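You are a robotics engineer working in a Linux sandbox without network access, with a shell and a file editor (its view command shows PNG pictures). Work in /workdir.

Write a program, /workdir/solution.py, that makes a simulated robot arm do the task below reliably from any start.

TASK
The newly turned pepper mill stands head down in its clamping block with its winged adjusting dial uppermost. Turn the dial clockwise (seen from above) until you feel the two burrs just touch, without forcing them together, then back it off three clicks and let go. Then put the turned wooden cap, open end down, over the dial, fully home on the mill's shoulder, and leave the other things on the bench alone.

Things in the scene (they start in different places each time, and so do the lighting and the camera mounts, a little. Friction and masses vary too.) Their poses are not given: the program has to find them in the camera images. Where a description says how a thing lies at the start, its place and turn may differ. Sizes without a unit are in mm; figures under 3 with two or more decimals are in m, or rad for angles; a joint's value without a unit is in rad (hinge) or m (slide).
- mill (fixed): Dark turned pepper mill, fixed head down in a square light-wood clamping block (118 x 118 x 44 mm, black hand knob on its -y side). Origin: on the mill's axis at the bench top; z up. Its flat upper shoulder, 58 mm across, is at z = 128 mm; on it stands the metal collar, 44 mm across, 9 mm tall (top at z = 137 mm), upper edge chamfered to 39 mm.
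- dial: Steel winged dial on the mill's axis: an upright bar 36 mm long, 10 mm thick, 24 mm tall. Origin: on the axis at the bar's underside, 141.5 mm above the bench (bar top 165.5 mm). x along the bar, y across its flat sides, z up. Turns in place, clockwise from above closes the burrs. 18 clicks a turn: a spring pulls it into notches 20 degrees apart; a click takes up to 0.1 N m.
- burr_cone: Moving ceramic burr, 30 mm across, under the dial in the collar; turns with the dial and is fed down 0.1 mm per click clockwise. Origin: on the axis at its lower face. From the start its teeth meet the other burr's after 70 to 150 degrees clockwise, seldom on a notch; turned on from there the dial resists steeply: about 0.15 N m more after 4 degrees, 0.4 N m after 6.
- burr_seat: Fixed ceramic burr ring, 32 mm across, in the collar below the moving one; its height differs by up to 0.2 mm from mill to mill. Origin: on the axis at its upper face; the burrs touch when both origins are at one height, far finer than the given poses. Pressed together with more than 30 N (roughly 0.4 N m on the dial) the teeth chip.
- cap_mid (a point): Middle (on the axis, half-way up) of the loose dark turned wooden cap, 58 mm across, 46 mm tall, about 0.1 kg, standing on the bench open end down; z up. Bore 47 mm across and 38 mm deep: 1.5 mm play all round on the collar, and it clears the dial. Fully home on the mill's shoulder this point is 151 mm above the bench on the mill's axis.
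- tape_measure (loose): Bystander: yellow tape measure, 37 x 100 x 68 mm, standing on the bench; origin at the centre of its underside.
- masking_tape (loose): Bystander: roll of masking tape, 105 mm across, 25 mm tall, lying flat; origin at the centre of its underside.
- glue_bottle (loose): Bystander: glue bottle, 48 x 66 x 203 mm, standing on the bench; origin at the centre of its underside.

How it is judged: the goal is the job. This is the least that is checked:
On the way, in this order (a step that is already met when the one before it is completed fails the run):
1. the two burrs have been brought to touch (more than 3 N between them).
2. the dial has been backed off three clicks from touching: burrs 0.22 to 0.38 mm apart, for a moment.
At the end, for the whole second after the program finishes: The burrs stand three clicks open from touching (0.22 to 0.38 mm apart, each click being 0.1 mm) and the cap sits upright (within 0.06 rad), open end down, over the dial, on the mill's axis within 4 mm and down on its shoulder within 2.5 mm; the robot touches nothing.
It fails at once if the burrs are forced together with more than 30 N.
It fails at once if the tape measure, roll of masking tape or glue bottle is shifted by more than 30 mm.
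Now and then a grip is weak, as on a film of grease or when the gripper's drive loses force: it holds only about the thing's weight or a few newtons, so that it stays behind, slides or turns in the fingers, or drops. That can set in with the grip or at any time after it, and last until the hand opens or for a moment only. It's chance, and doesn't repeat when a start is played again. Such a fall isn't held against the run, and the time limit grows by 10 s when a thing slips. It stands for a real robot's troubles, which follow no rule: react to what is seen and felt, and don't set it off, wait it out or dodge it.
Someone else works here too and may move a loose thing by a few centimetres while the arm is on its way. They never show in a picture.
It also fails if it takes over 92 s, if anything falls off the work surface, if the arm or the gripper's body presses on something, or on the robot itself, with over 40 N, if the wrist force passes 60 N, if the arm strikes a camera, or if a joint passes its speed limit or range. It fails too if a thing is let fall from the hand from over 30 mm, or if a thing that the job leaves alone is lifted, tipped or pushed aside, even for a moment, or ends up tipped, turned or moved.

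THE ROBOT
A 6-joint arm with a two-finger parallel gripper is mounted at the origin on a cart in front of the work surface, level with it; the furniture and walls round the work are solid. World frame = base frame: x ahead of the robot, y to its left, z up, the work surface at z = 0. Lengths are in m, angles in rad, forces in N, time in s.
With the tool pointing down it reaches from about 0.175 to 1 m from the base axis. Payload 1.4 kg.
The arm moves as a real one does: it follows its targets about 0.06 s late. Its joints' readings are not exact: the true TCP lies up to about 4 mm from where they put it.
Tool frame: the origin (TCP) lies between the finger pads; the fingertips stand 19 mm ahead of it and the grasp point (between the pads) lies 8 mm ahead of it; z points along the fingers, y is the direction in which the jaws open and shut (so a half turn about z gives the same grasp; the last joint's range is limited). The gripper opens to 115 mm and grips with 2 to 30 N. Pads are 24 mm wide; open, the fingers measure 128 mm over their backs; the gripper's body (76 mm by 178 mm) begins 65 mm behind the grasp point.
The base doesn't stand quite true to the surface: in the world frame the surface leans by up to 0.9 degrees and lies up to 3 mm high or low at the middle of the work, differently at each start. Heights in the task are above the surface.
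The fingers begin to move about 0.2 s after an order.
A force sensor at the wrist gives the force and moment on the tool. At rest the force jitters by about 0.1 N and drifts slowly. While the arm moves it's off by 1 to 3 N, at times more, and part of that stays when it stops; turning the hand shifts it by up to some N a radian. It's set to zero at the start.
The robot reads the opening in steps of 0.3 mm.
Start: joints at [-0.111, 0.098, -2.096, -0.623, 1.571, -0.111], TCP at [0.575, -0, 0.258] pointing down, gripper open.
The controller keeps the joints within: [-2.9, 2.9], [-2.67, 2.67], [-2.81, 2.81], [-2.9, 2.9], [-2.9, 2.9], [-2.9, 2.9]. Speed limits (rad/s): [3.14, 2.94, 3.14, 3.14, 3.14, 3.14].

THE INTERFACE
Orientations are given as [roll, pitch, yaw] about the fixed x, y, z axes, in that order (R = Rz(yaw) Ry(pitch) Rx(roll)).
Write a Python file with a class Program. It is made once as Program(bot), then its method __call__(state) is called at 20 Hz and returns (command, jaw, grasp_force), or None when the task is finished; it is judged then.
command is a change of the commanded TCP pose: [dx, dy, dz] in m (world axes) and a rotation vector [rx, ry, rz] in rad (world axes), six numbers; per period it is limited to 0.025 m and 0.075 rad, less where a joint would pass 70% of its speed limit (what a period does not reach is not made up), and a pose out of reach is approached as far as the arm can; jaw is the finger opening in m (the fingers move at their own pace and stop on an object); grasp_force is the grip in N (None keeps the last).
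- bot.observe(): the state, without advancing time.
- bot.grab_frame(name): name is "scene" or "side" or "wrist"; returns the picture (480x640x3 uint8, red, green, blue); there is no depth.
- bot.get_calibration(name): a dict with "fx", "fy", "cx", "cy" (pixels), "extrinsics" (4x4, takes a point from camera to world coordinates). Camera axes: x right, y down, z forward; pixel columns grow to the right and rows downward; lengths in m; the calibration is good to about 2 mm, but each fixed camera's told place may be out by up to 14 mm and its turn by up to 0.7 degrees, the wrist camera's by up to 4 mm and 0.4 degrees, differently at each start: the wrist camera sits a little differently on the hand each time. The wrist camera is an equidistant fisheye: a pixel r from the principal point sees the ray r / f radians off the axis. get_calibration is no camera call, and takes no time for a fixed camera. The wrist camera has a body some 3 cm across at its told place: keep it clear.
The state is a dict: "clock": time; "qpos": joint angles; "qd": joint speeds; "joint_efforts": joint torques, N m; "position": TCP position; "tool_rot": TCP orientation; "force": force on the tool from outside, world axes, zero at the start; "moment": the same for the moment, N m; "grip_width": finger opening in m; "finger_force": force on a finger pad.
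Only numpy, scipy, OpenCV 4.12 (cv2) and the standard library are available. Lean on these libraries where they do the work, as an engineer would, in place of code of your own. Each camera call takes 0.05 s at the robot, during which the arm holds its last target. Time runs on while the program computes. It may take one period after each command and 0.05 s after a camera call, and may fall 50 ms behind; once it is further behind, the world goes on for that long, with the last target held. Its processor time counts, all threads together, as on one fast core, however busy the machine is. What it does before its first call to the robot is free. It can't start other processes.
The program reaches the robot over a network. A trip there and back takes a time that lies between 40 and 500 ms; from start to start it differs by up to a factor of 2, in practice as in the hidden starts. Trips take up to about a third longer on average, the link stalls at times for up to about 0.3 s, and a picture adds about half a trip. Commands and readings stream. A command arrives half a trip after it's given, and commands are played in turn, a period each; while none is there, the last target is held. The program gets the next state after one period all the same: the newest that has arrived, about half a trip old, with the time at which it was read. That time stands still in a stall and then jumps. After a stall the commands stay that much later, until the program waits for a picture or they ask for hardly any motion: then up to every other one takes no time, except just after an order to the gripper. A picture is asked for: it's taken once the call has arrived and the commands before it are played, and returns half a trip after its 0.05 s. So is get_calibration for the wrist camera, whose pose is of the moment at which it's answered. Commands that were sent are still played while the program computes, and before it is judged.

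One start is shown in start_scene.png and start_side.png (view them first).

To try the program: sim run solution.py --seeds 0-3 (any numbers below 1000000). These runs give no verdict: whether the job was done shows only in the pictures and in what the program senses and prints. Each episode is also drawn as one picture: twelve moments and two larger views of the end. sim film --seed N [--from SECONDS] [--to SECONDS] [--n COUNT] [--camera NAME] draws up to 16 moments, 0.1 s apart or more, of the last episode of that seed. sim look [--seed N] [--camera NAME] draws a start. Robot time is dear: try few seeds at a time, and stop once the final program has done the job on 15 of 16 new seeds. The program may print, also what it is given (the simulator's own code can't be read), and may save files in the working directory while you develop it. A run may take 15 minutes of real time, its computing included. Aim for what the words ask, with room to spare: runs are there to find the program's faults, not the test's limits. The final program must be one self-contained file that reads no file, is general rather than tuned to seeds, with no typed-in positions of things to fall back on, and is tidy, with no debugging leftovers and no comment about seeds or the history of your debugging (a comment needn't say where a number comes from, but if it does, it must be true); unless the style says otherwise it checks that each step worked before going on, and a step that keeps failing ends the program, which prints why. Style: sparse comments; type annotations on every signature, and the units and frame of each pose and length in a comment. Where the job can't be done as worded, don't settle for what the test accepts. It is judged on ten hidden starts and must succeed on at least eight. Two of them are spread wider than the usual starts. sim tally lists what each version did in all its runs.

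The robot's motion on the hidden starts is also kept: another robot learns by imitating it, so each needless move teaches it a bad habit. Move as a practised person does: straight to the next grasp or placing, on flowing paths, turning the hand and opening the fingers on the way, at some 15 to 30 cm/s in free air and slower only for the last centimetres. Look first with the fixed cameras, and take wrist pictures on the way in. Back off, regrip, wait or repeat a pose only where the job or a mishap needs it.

View /workdir/start_scene.png

View /workdir/start_side.png

```bash
cd /workdir; ls -la; sim --help; sim run --help; sim look --help; sim film --help; nproc; python -V
```

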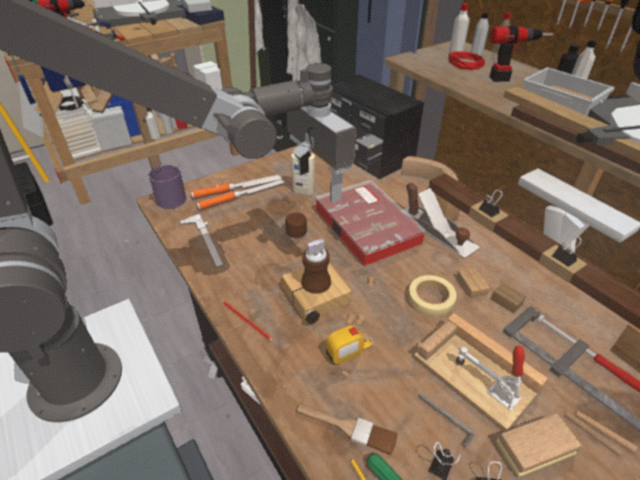

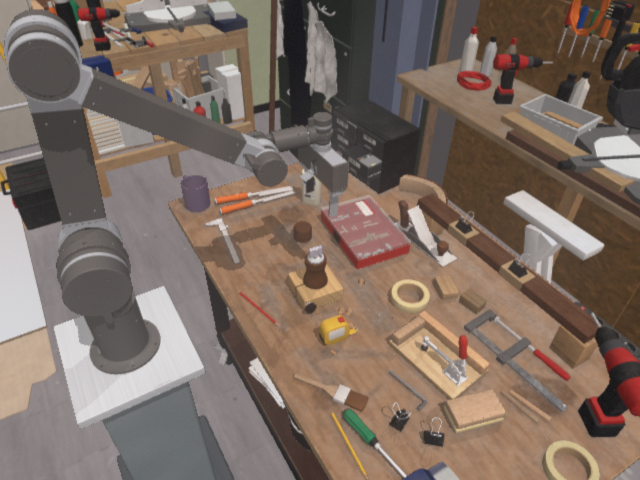

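```text
total 956
drwxr-xr-x  3 agent agent   4096 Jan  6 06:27 .
drwxr-xr-x 23 root  root    4096 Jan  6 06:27 ..
drwxr-xr-x  2 agent agent   4096 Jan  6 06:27 pics
-rw-r--r--  1 agent agent 514139 Jan  1  1970 start_scene.png
-rw-r--r--  1 agent agent 446870 Jan  1  1970 start_side.png
usage: sim [-h] {run,look,film,tally} ...

positional arguments:
  {run,look,film,tally}

options:
  -h, --help            show this help message and exit
usage: sim run [-h] [--seeds SEEDS] [--film] program

positional arguments:
  program

options:
  -h, --help     show this help message and exit
  --seeds SEEDS
  --film
usage: sim look [-h] [--seed SEED] [--camera CAMERA]

options:
  -h, --help       show this help message and exit
  --seed SEED
  --camera CAMERA
usage: sim film [-h] [--seed SEED] [--from START] [--to STOP] [--n N]
                [--camera CAMERA]

options:
  -h, --help       show this help message and exit
  --seed SEED
  --from START
  --to STOP
  --n N
  --camera CAMERA
4
Python 3.13.15
```

```bash
cd /workdir; sim look --seed 0 --camera wrist; sim look --seed 1; sim look --seed 2 --camera scene; ls pics; sim tally
```

```text
picture: /workdir/pics/look_1.png
picture: /workdir/pics/look_2.png
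picture: /workdir/pics/look_3.png
look_1.png
look_2.png
look_3.png
no runs yet
```

View /workdir/pics/look_1.png

View /workdir/pics/look_2.png

View /workdir/pics/look_3.png

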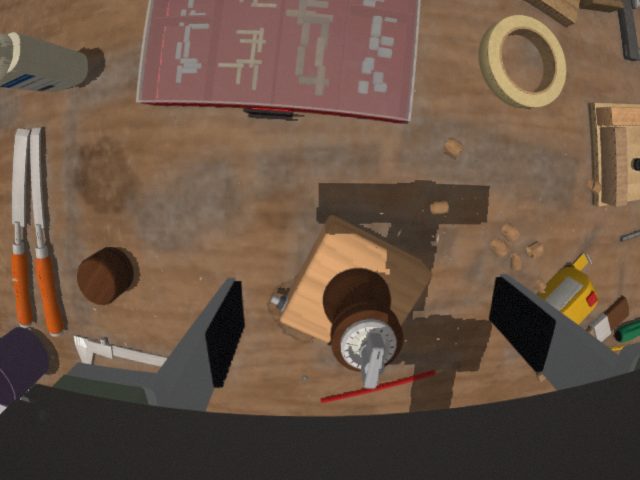

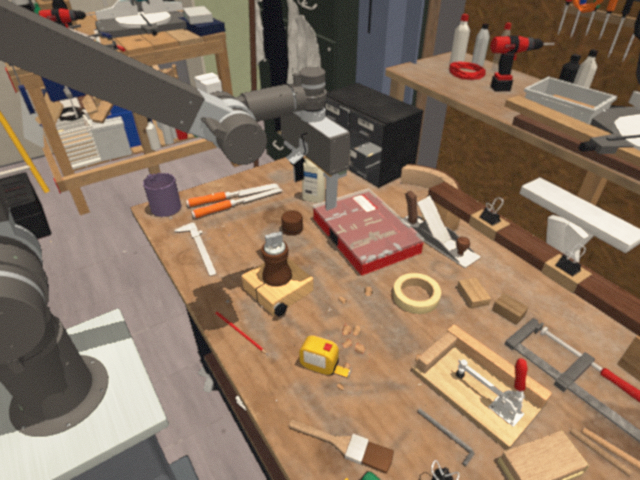

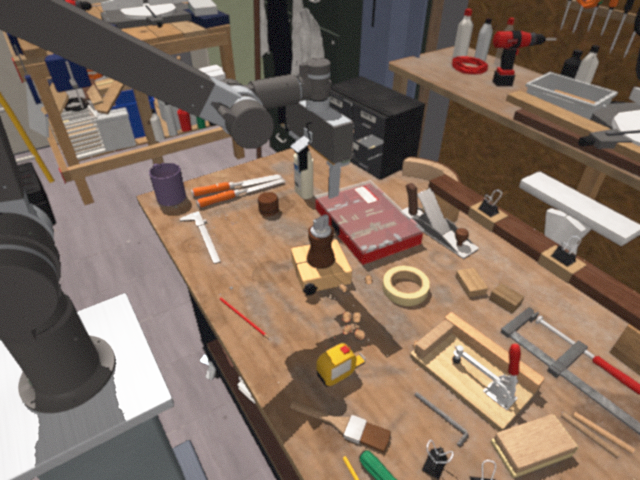

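```bash
cd /workdir; mkdir -p data; cat > grab.py <<'E'
import numpy as np, pickle, os, time
class Program:
    def __init__(s, bot):
        s.bot=bot
    def __call__(s, st):
        d={'st':st}
        for n in ('scene','side','wrist'):
            t0=s.bot.observe()['clock']
            d[n]=s.bot.grab_frame(n); t1=s.bot.observe()['clock']; d[n+'_c']=s.bot.get_calibration(n)
            print(n,t0,t1,s.bot.observe()['clock'])
        k=len([f for f in os.listdir('/workdir/data') if f.startswith('start')])
        pickle.dump(d,open(f'/workdir/data/start_{k}_{time.time_ns()%100000}.pkl','wb'))
        np.set_printoptions(precision=4,suppress=True)
        print(st); print(d['wrist_c'],d['scene_c'],d['side_c'])
        return None
E
time sim run grab.py --seeds 0-1; ls data pics
```

```text
seed 0: ran (2.04 s)
  peaks (forces smoothed over 0.04 s; joint_speed as a share of its limit): {'wrist_N': 0.03, 'joint_speed': 0.0}
  printed:
    scene 0.0 0.15 0.15
    side 0.15 0.3833 0.3833
    wrist 0.3833 0.5833 0.6833
    {'clock': 0.0, 'qpos': array([-0.1114,  0.0979, -2.0957, -0.6224,  1.5708, -0.1115]), 'qd': array([ 0.0019, -0.0013, -0.0041, -0.0024, -0.0034, -0.0002]), 'joint_efforts': array([ -0.1413, -21.0408,  15.2381,  -2.2925,  -0.0104,   0.0064]), 'position': array([ 0.5749, -0.    ,  0.2575]), 'tool_rot': array([-3.1415,  0.0004,  0.    ]), 'force': array([0., 0., 0.]), 'moment': array([-0.    , -0.0006,  0.0004]), 'finger_force': 0.0, 'grip_width': 0.11520399999999999}
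    {'fx': 371.64829954431775, 'fy': 371.64829954431775, 'cx': 317.9973195457712, 'cy': 235.58392720402423, 'extrinsics': array([[-0.001 , -0.9693, -0.2459,  0.6409],
           [-1.    ,  0.0009,  0.0002,  0.0229],
           [ 0.    ,  0.2459, -0.9693,  0.3878],
           [ 0.    ,  0.    ,  0.    ,  1.    ]])} {'fx': 459.6790261852163, 'fy': 459.6790261852163, 'cx': 322.5846783644045, 'cy': 241.41231398275247, 'extrinsics': array([[ 0.831 , -0.375 ,  0.4108,  0.131 ],
           [-0.5551, -0.5106,  0.6566, -0.7084],
           [-0.0365, -0.7737, -0.6325,  0.7649],
           [ 0.    ,  0.    ,  0.    ,  1.    ]])} {'fx': 507.76318736989225, 'fy': 507.76318736989225, 'cx': 318.4149986204363, 'cy': 242.83141645275524, 'extrinsics': array([[ 0.8313, -0.3866,  0.3993, -0.005 ],
           [-0.555 , -0.5387,  0.6339, -0.9185],
           [-0.0299, -0.7486, -0.6624,  1.0365],
           [ 0.    ,  0.    ,  0.    ,  1.    ]])}
seed 1: ran (2.0 s)
  peaks (forces smoothed over 0.04 s; joint_speed as a share of its limit): {'wrist_N': 0.03, 'joint_speed': 0.0}
  printed:
    scene 0.0 0.15 0.15
    side 0.15 0.3417 0.3417
    wrist 0.3417 0.5417 0.6583
    {'clock': 0.0, 'qpos': array([-0.1114,  0.0979, -2.0957, -0.6224,  1.5708, -0.1114]), 'qd': array([-0.0007,  0.0008, -0.0034,  0.0007,  0.0049,  0.0032]), 'joint_efforts': array([ -0.025 , -20.7616,  15.3483,  -2.2984,   0.0149,   0.015 ]), 'position': array([0.5749, 0.    , 0.2574]), 'tool_rot': array([-3.1415,  0.0004, -0.    ]), 'force': array([0., 0., 0.]), 'moment': array([0.007 , 0.0046, 0.0026]), 'finger_force': 0.0, 'grip_width': 0.11520399999999999}
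    {'fx': 371.64829954431775, 'fy': 371.64829954431775, 'cx': 317.9973195457712, 'cy': 235.58392720402423, 'extrinsics': array([[-0.001 , -0.9693, -0.2459,  0.6409],
           [-1.    ,  0.001 ,  0.0002,  0.0229],
           [ 0.    ,  0.2459, -0.9693,  0.3878],
           [ 0.    ,  0.    ,  0.    ,  1.    ]])} {'fx': 459.6790261852163, 'fy': 459.6790261852163, 'cx': 322.5846783644045, 'cy': 241.41231398275247, 'extrinsics': array([[ 0.8344, -0.3608,  0.4166,  0.1599],
           [-0.5509, -0.5277,  0.6465, -0.6807],
           [-0.0134, -0.769 , -0.6391,  0.7685],
           [ 0.    ,  0.    ,  0.    ,  1.    ]])} {'fx': 507.76318736989225, 'fy': 507.76318736989225, 'cx': 318.4149986204363, 'cy': 242.83141645275524, 'extrinsics': array([[ 0.8375, -0.3924,  0.3802,  0.0258],
           [-0.546 , -0.5761,  0.6082, -0.9048],
           [-0.0196, -0.717 , -0.6968,  1.0728],
           [ 0.    ,  0.    ,  0.    ,  1.    ]])}
2 run
data:
start_0_6291.pkl
start_1_38641.pkl

pics:
look_1.png
look_2.png
look_3.png

real	0m4.089s
user	0m0.024s
sys	0m0.000s
```

```bash
cd /workdir; sim run grab.py --seeds 2-15 | grep -E "^seed|wrist 0"; ls data; cat > mont.py <<'E'
import pickle,glob,cv2,numpy as np
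fs=sorted(glob.glob('data/start_*'),key=lambda f:int(f.split('_')[1]))
D=[pickle.load(open(f,'rb')) for f in fs]
def mont(ims,c,f):
    while len(ims)%c: ims.append(ims[0]*0)
    cv2.imwrite(f,np.vstack([np.hstack(ims[i:i+c]) for i in range(0,len(ims),c)])[...,::-1])
if __name__=='__main__':
    mont([cv2.resize(d['wrist'],None,fx=.75,fy=.75,interpolation=cv2.INTER_AREA) for d in D],4,'m1.png')
    mont([cv2.resize(d['scene'][150:380,170:440],None,fx=1.7,fy=1.7,interpolation=cv2.INTER_CUBIC) for d in D],4,'m2.png')
E
python mont.py
```

View /workdir/m1.png

View /workdir/m2.png

```text
seed 2: ran (1.96 s)
    wrist 0.3833 0.55 0.6167
seed 3: ran (1.87 s)
    wrist 0.3083 0.4667 0.5417
seed 4: ran (1.97 s)
    wrist 0.3417 0.5167 0.6333
seed 5: ran (2.12 s)
    wrist 0.4917 0.675 0.775
seed 6: ran (1.87 s)
    wrist 0.3 0.4667 0.5417
seed 7: ran (1.86 s)
    wrist 0.2833 0.45 0.525
seed 8: ran (1.85 s)
    wrist 0.2917 0.4333 0.5167
seed 9: ran (1.78 s)
    wrist 0.25 0.375 0.4583
seed 10: ran (1.98 s)
    wrist 0.325 0.525 0.6333
seed 11: ran (2.11 s)
    wrist 0.3417 0.6333 0.75
seed 12: ran (1.82 s)
    wrist 0.275 0.4167 0.5
seed 13: ran (1.98 s)
    wrist 0.3333 0.5417 0.6333
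seed 14: ran (2.01 s)
    wrist 0.3583 0.5667 0.6667
seed 15: ran (2.01 s)
    wrist 0.3583 0.5583 0.6667
start_0_6291.pkl
start_10_92947.pkl
start_11_61164.pkl
start_12_59138.pkl
start_13_14956.pkl
start_14_41775.pkl
start_15_32552.pkl
start_1_38641.pkl
start_2_19121.pkl
start_3_24569.pkl
start_4_52778.pkl
start_5_82925.pkl
start_6_99599.pkl
start_7_41789.pkl
start_8_54710.pkl
start_9_57866.pkl
```

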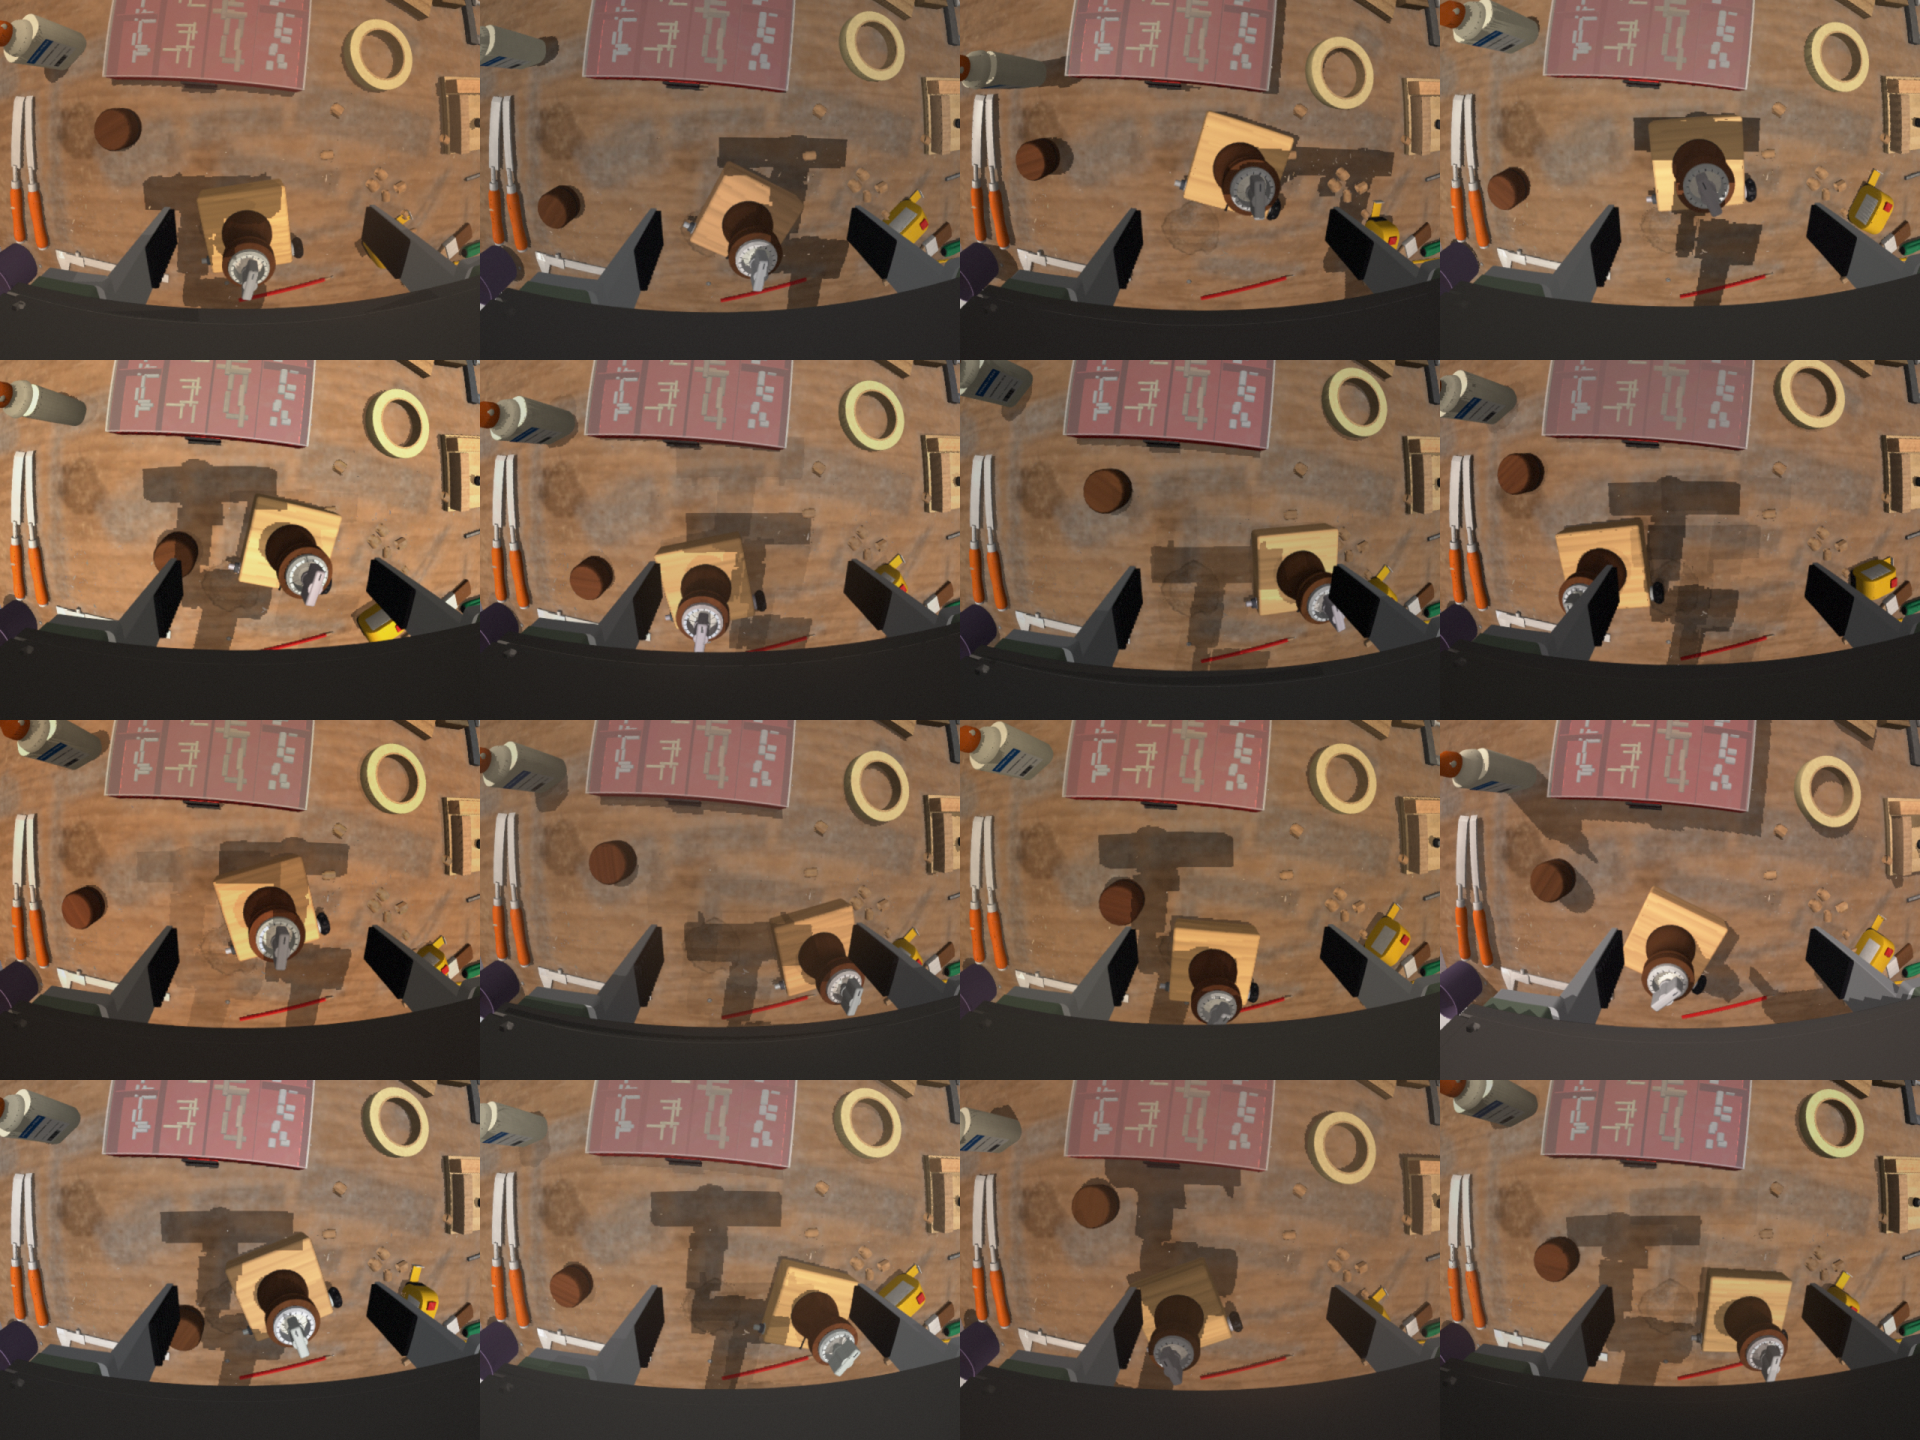

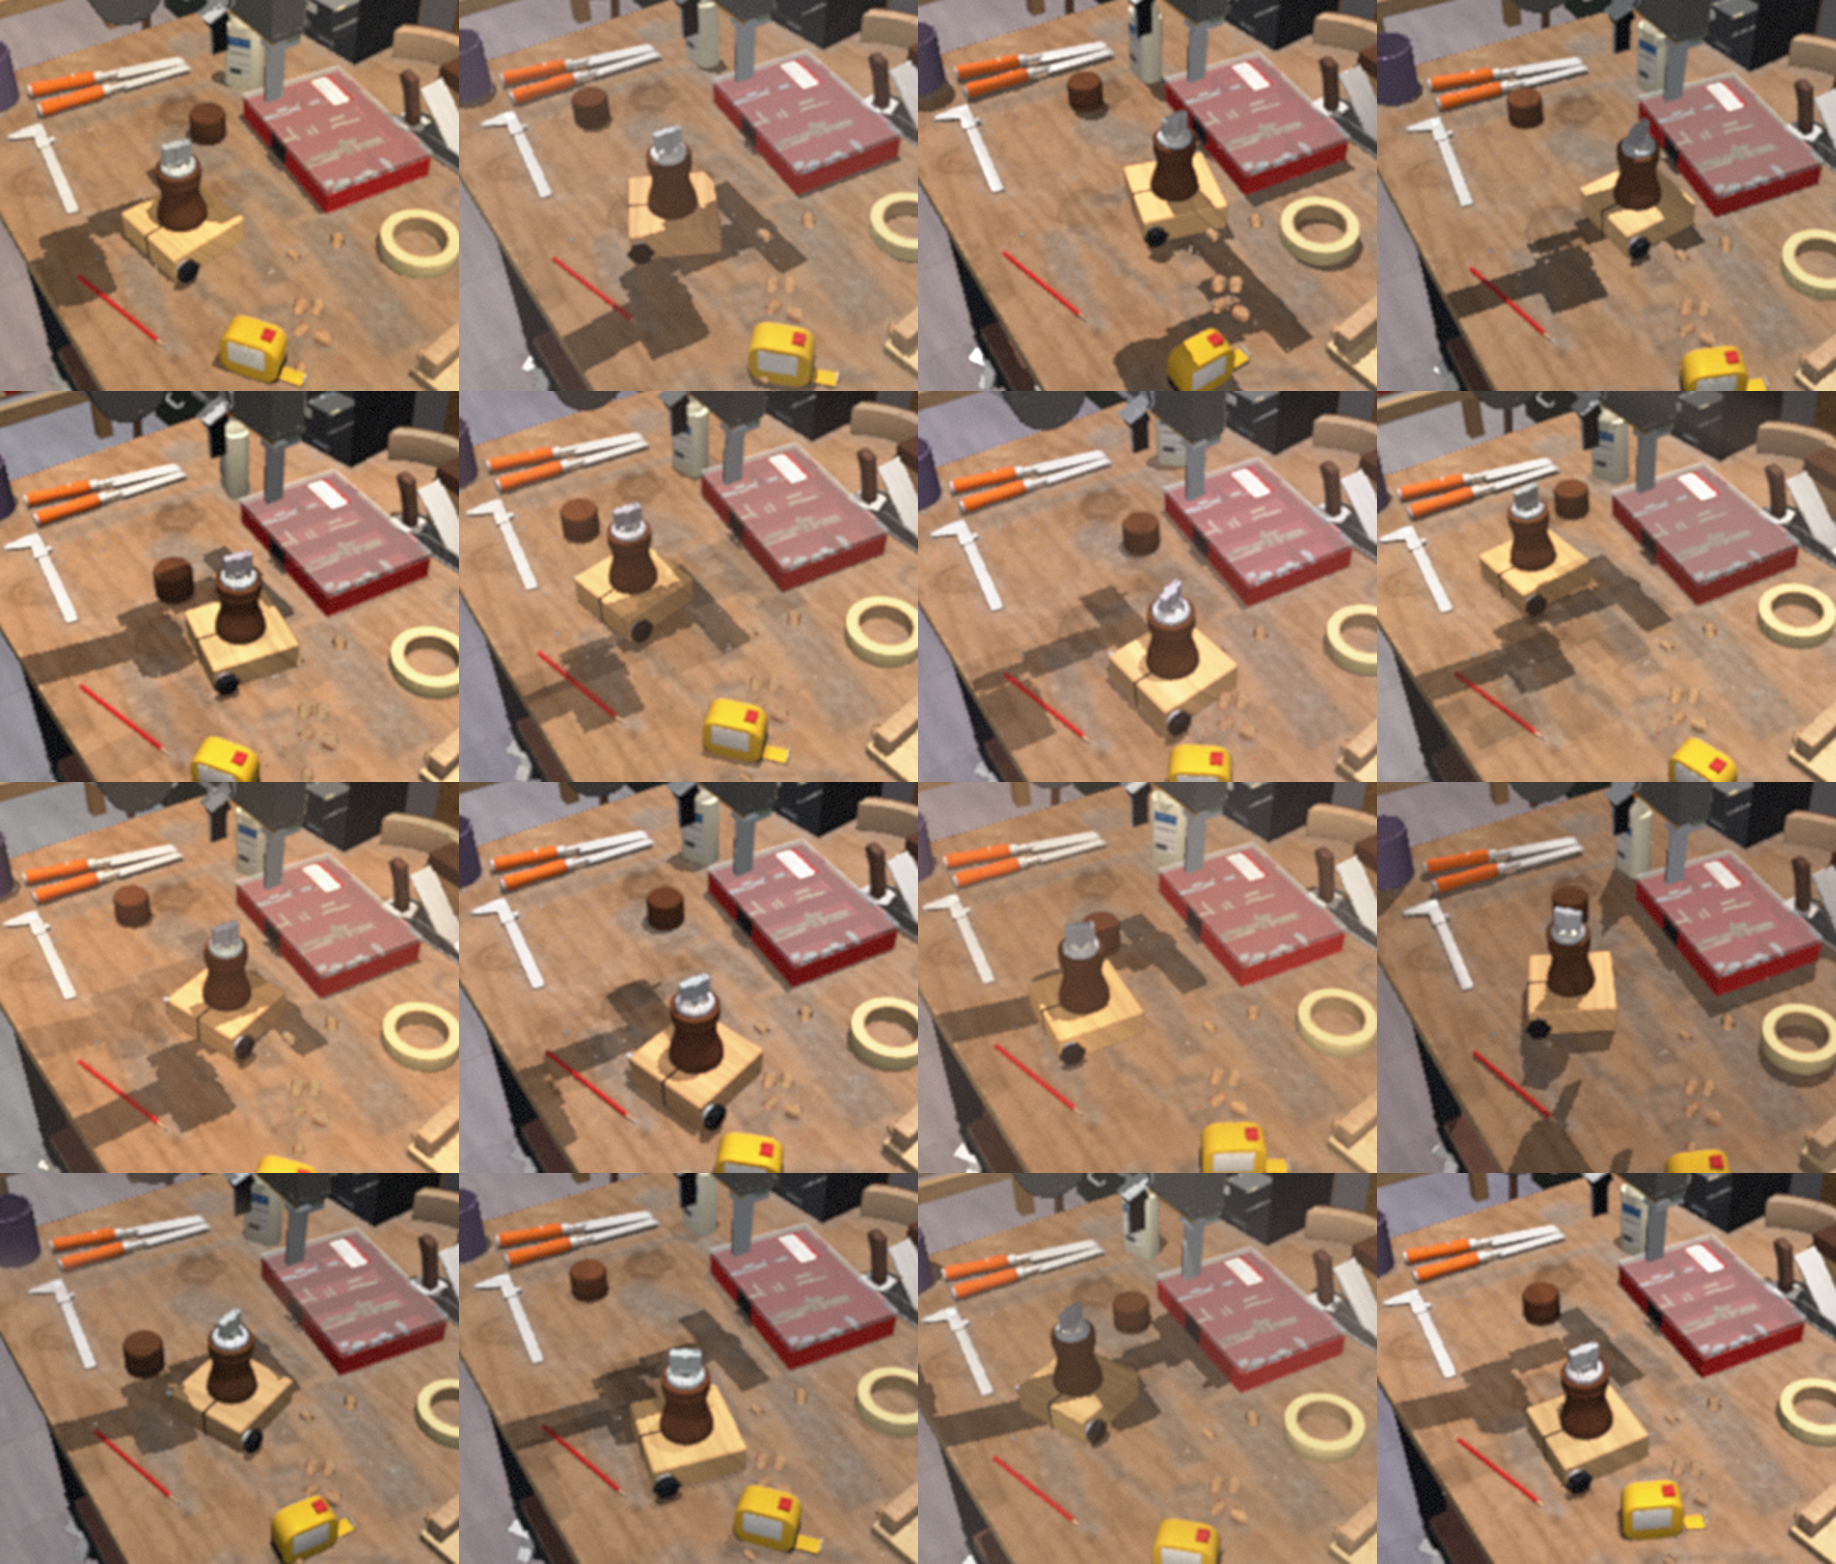

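```bash
cd /workdir; cat > c.py <<'E'
from mont import *
ims=[]
for k in (0,4,8,10,11,14):
    im=D[k]['side'][170:340,210:420]
    f=cv2.GaussianBlur(im.astype(np.float32),(0,0),0.8)+4
    rg=np.log(f[...,0]/f[...,1]); gb=np.log(f[...,1]/f[...,2]); L=np.log(f.mean(2))
    cm=lambda a,lo,hi:cv2.applyColorMap(np.clip((a-lo)/(hi-lo)*255,0,255).astype(np.uint8),cv2.COLORMAP_TURBO)[...,::-1]
    ims+=[cv2.resize(x,None,fx=2,fy=2) for x in (im,cm(rg,0,1),cm(gb,-.2,.8),cm(L,3,5.5))]
mont(ims,4,'m1.png')
mont([cv2.resize(D[k]['wrist'][y-70:y+70,x-70:x+70],None,fx=4,fy=4,interpolation=cv2.INTER_CUBIC) for k,x,y in ((0,330,350),(2,390,250),(8,370,290),(11,300,350),(13,475,360),(14,290,360))],3,'m2.png')
E
python c.py
```

View /workdir/m1.png

View /workdir/m2.png

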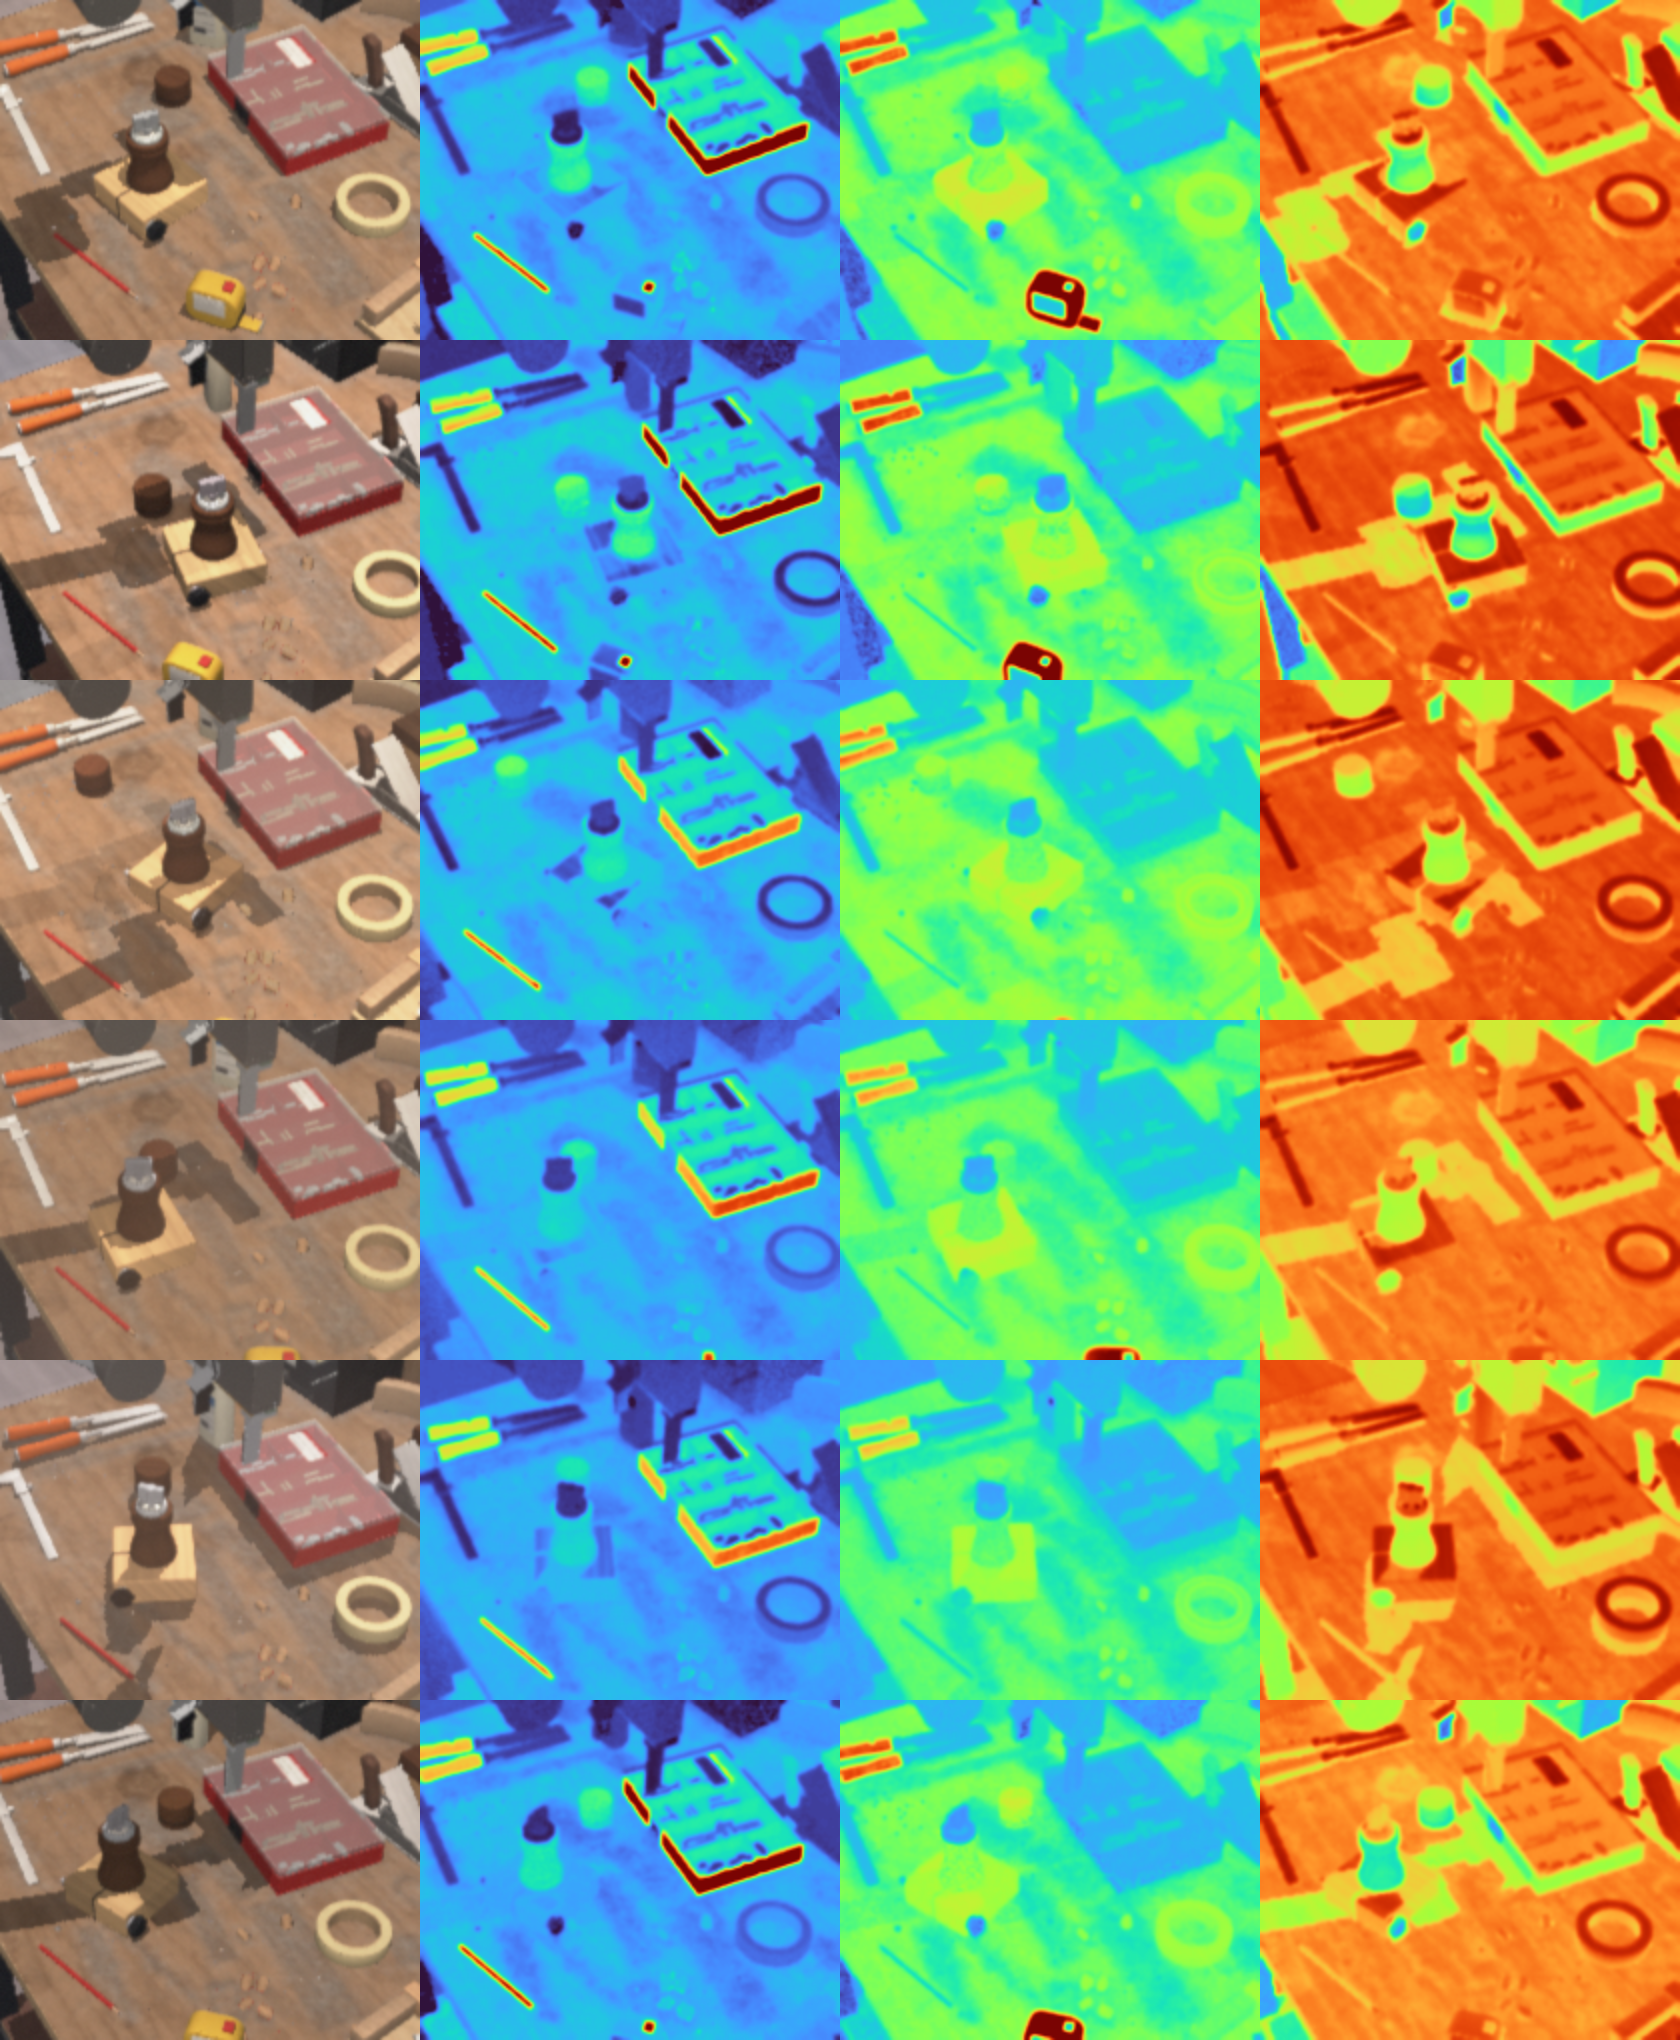

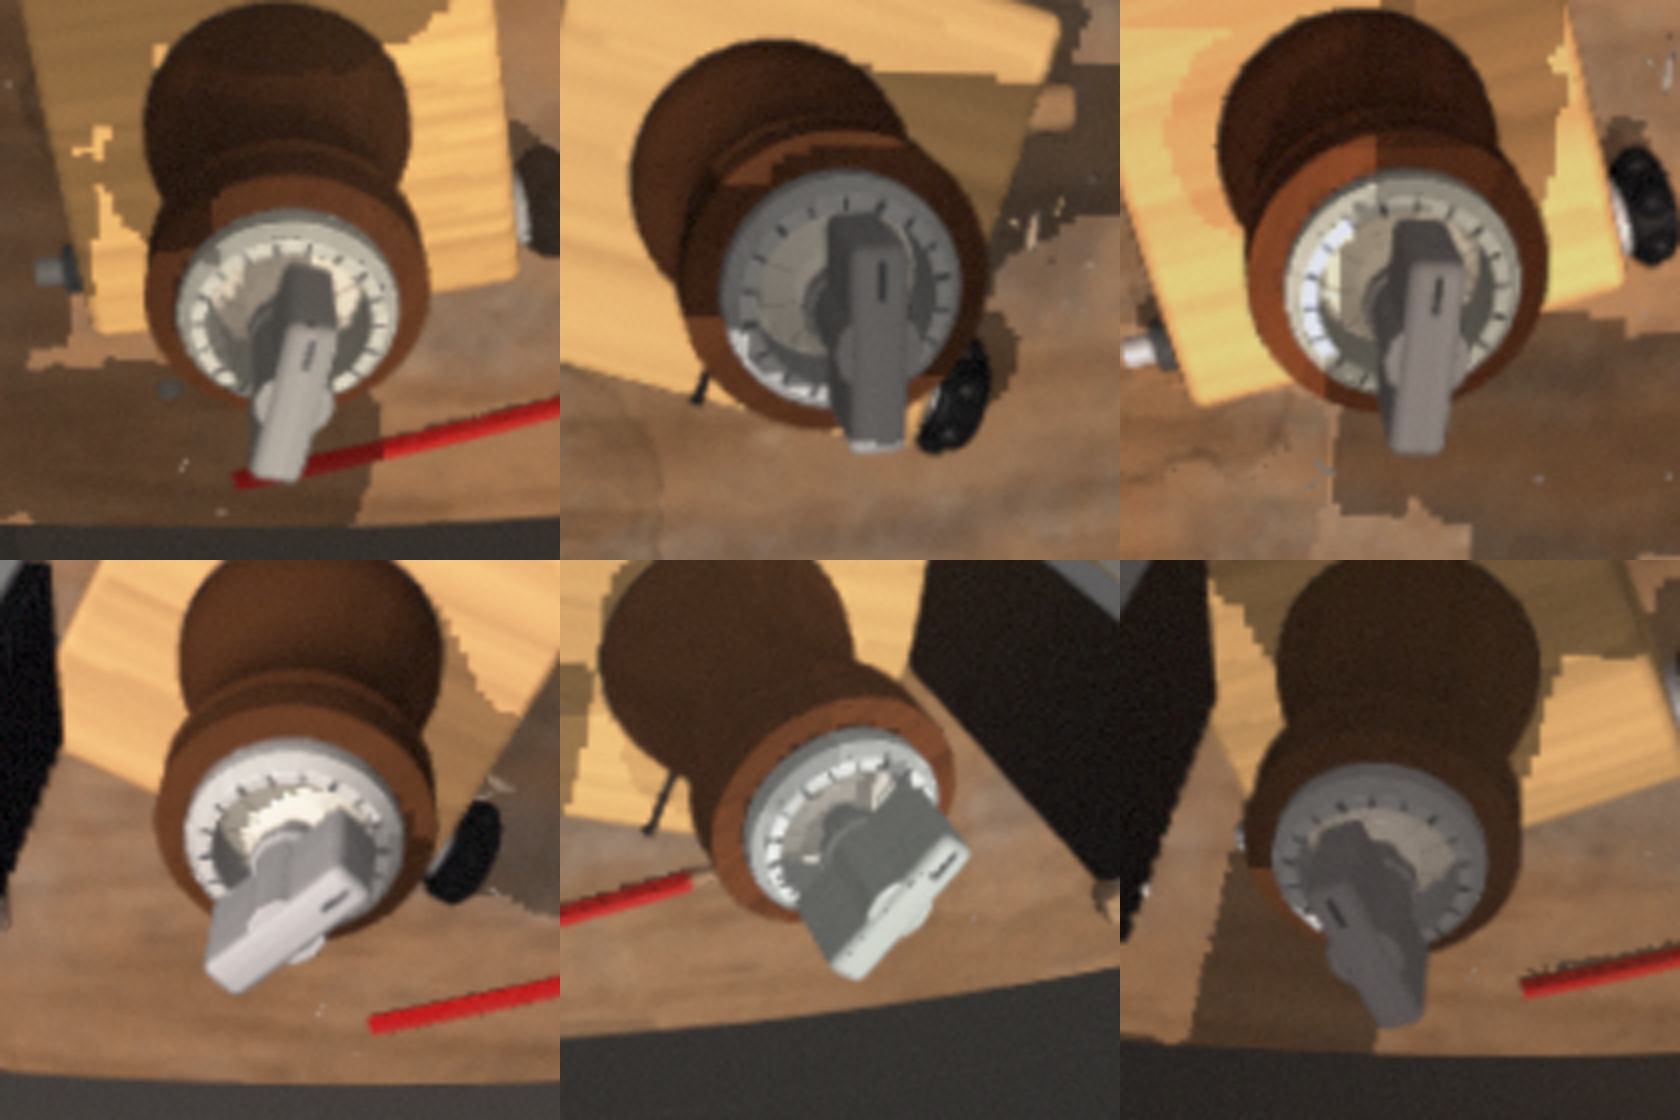

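```bash
cd /workdir; cat > c.py <<'E'
from mont import *
from scipy.spatial.transform import Rotation as Ro
np.set_printoptions(precision=4,suppress=True)
def tool(st):
    T=np.eye(4);T[:3,:3]=Ro.from_euler('xyz',st['tool_rot']).as_matrix();T[:3,3]=st['position'];return T
for d in D[:3]: print(np.linalg.inv(tool(d['st']))@d['wrist_c']['extrinsics'])
def proj(c,X,P):
    q=(P-X[:3,3])@X[:3,:3]; r=np.hypot(q[:,0],q[:,1]); t=np.arctan2(r,q[:,2])
    return q[:,:2]*(c['fx']*t/r)[:,None]+[c['cx'],c['cy']]
ims=[]
for k in (0,1,2,8,11,14):
    d=D[k];X=np.linalg.inv(tool(d['st']))@d['wrist_c']['extrinsics']
    im=cv2.resize((255*(d['wrist']/255)**.6).astype(np.uint8),None,fx=3,fy=3,interpolation=cv2.INTER_CUBIC)
    for s in(-1,1):
        P=np.array([[x,s*.0576,z] for x in(-.012,.012) for z in (.019,-.003,-.02)])
        for p in proj(d['wrist_c'],X,P): cv2.circle(im,tuple(((p+.5)*3-.5).round().astype(int)),3,(0,255,0),-1)
    ims.append(np.hstack([im[780:1290,400:800],im[780:1290,1400:1900]]))
mont(ims,2,'m1.png')
E
python c.py
```

View /workdir/m1.png

```text
[[-0.001  -0.9694 -0.2455  0.0659]
 [ 1.     -0.001  -0.0002 -0.0229]
 [-0.0001 -0.2455  0.9694 -0.1304]
 [ 0.      0.      0.      1.    ]]
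[[-0.001  -0.9694 -0.2456  0.0659]
 [ 1.     -0.001  -0.0002 -0.0229]
 [-0.0001 -0.2456  0.9694 -0.1304]
 [ 0.      0.      0.      1.    ]]
[[-0.001  -0.9694 -0.2456  0.0659]
 [ 1.     -0.001  -0.0002 -0.0229]
 [-0.0001 -0.2456  0.9694 -0.1304]
 [ 0.      0.      0.      1.    ]]
```

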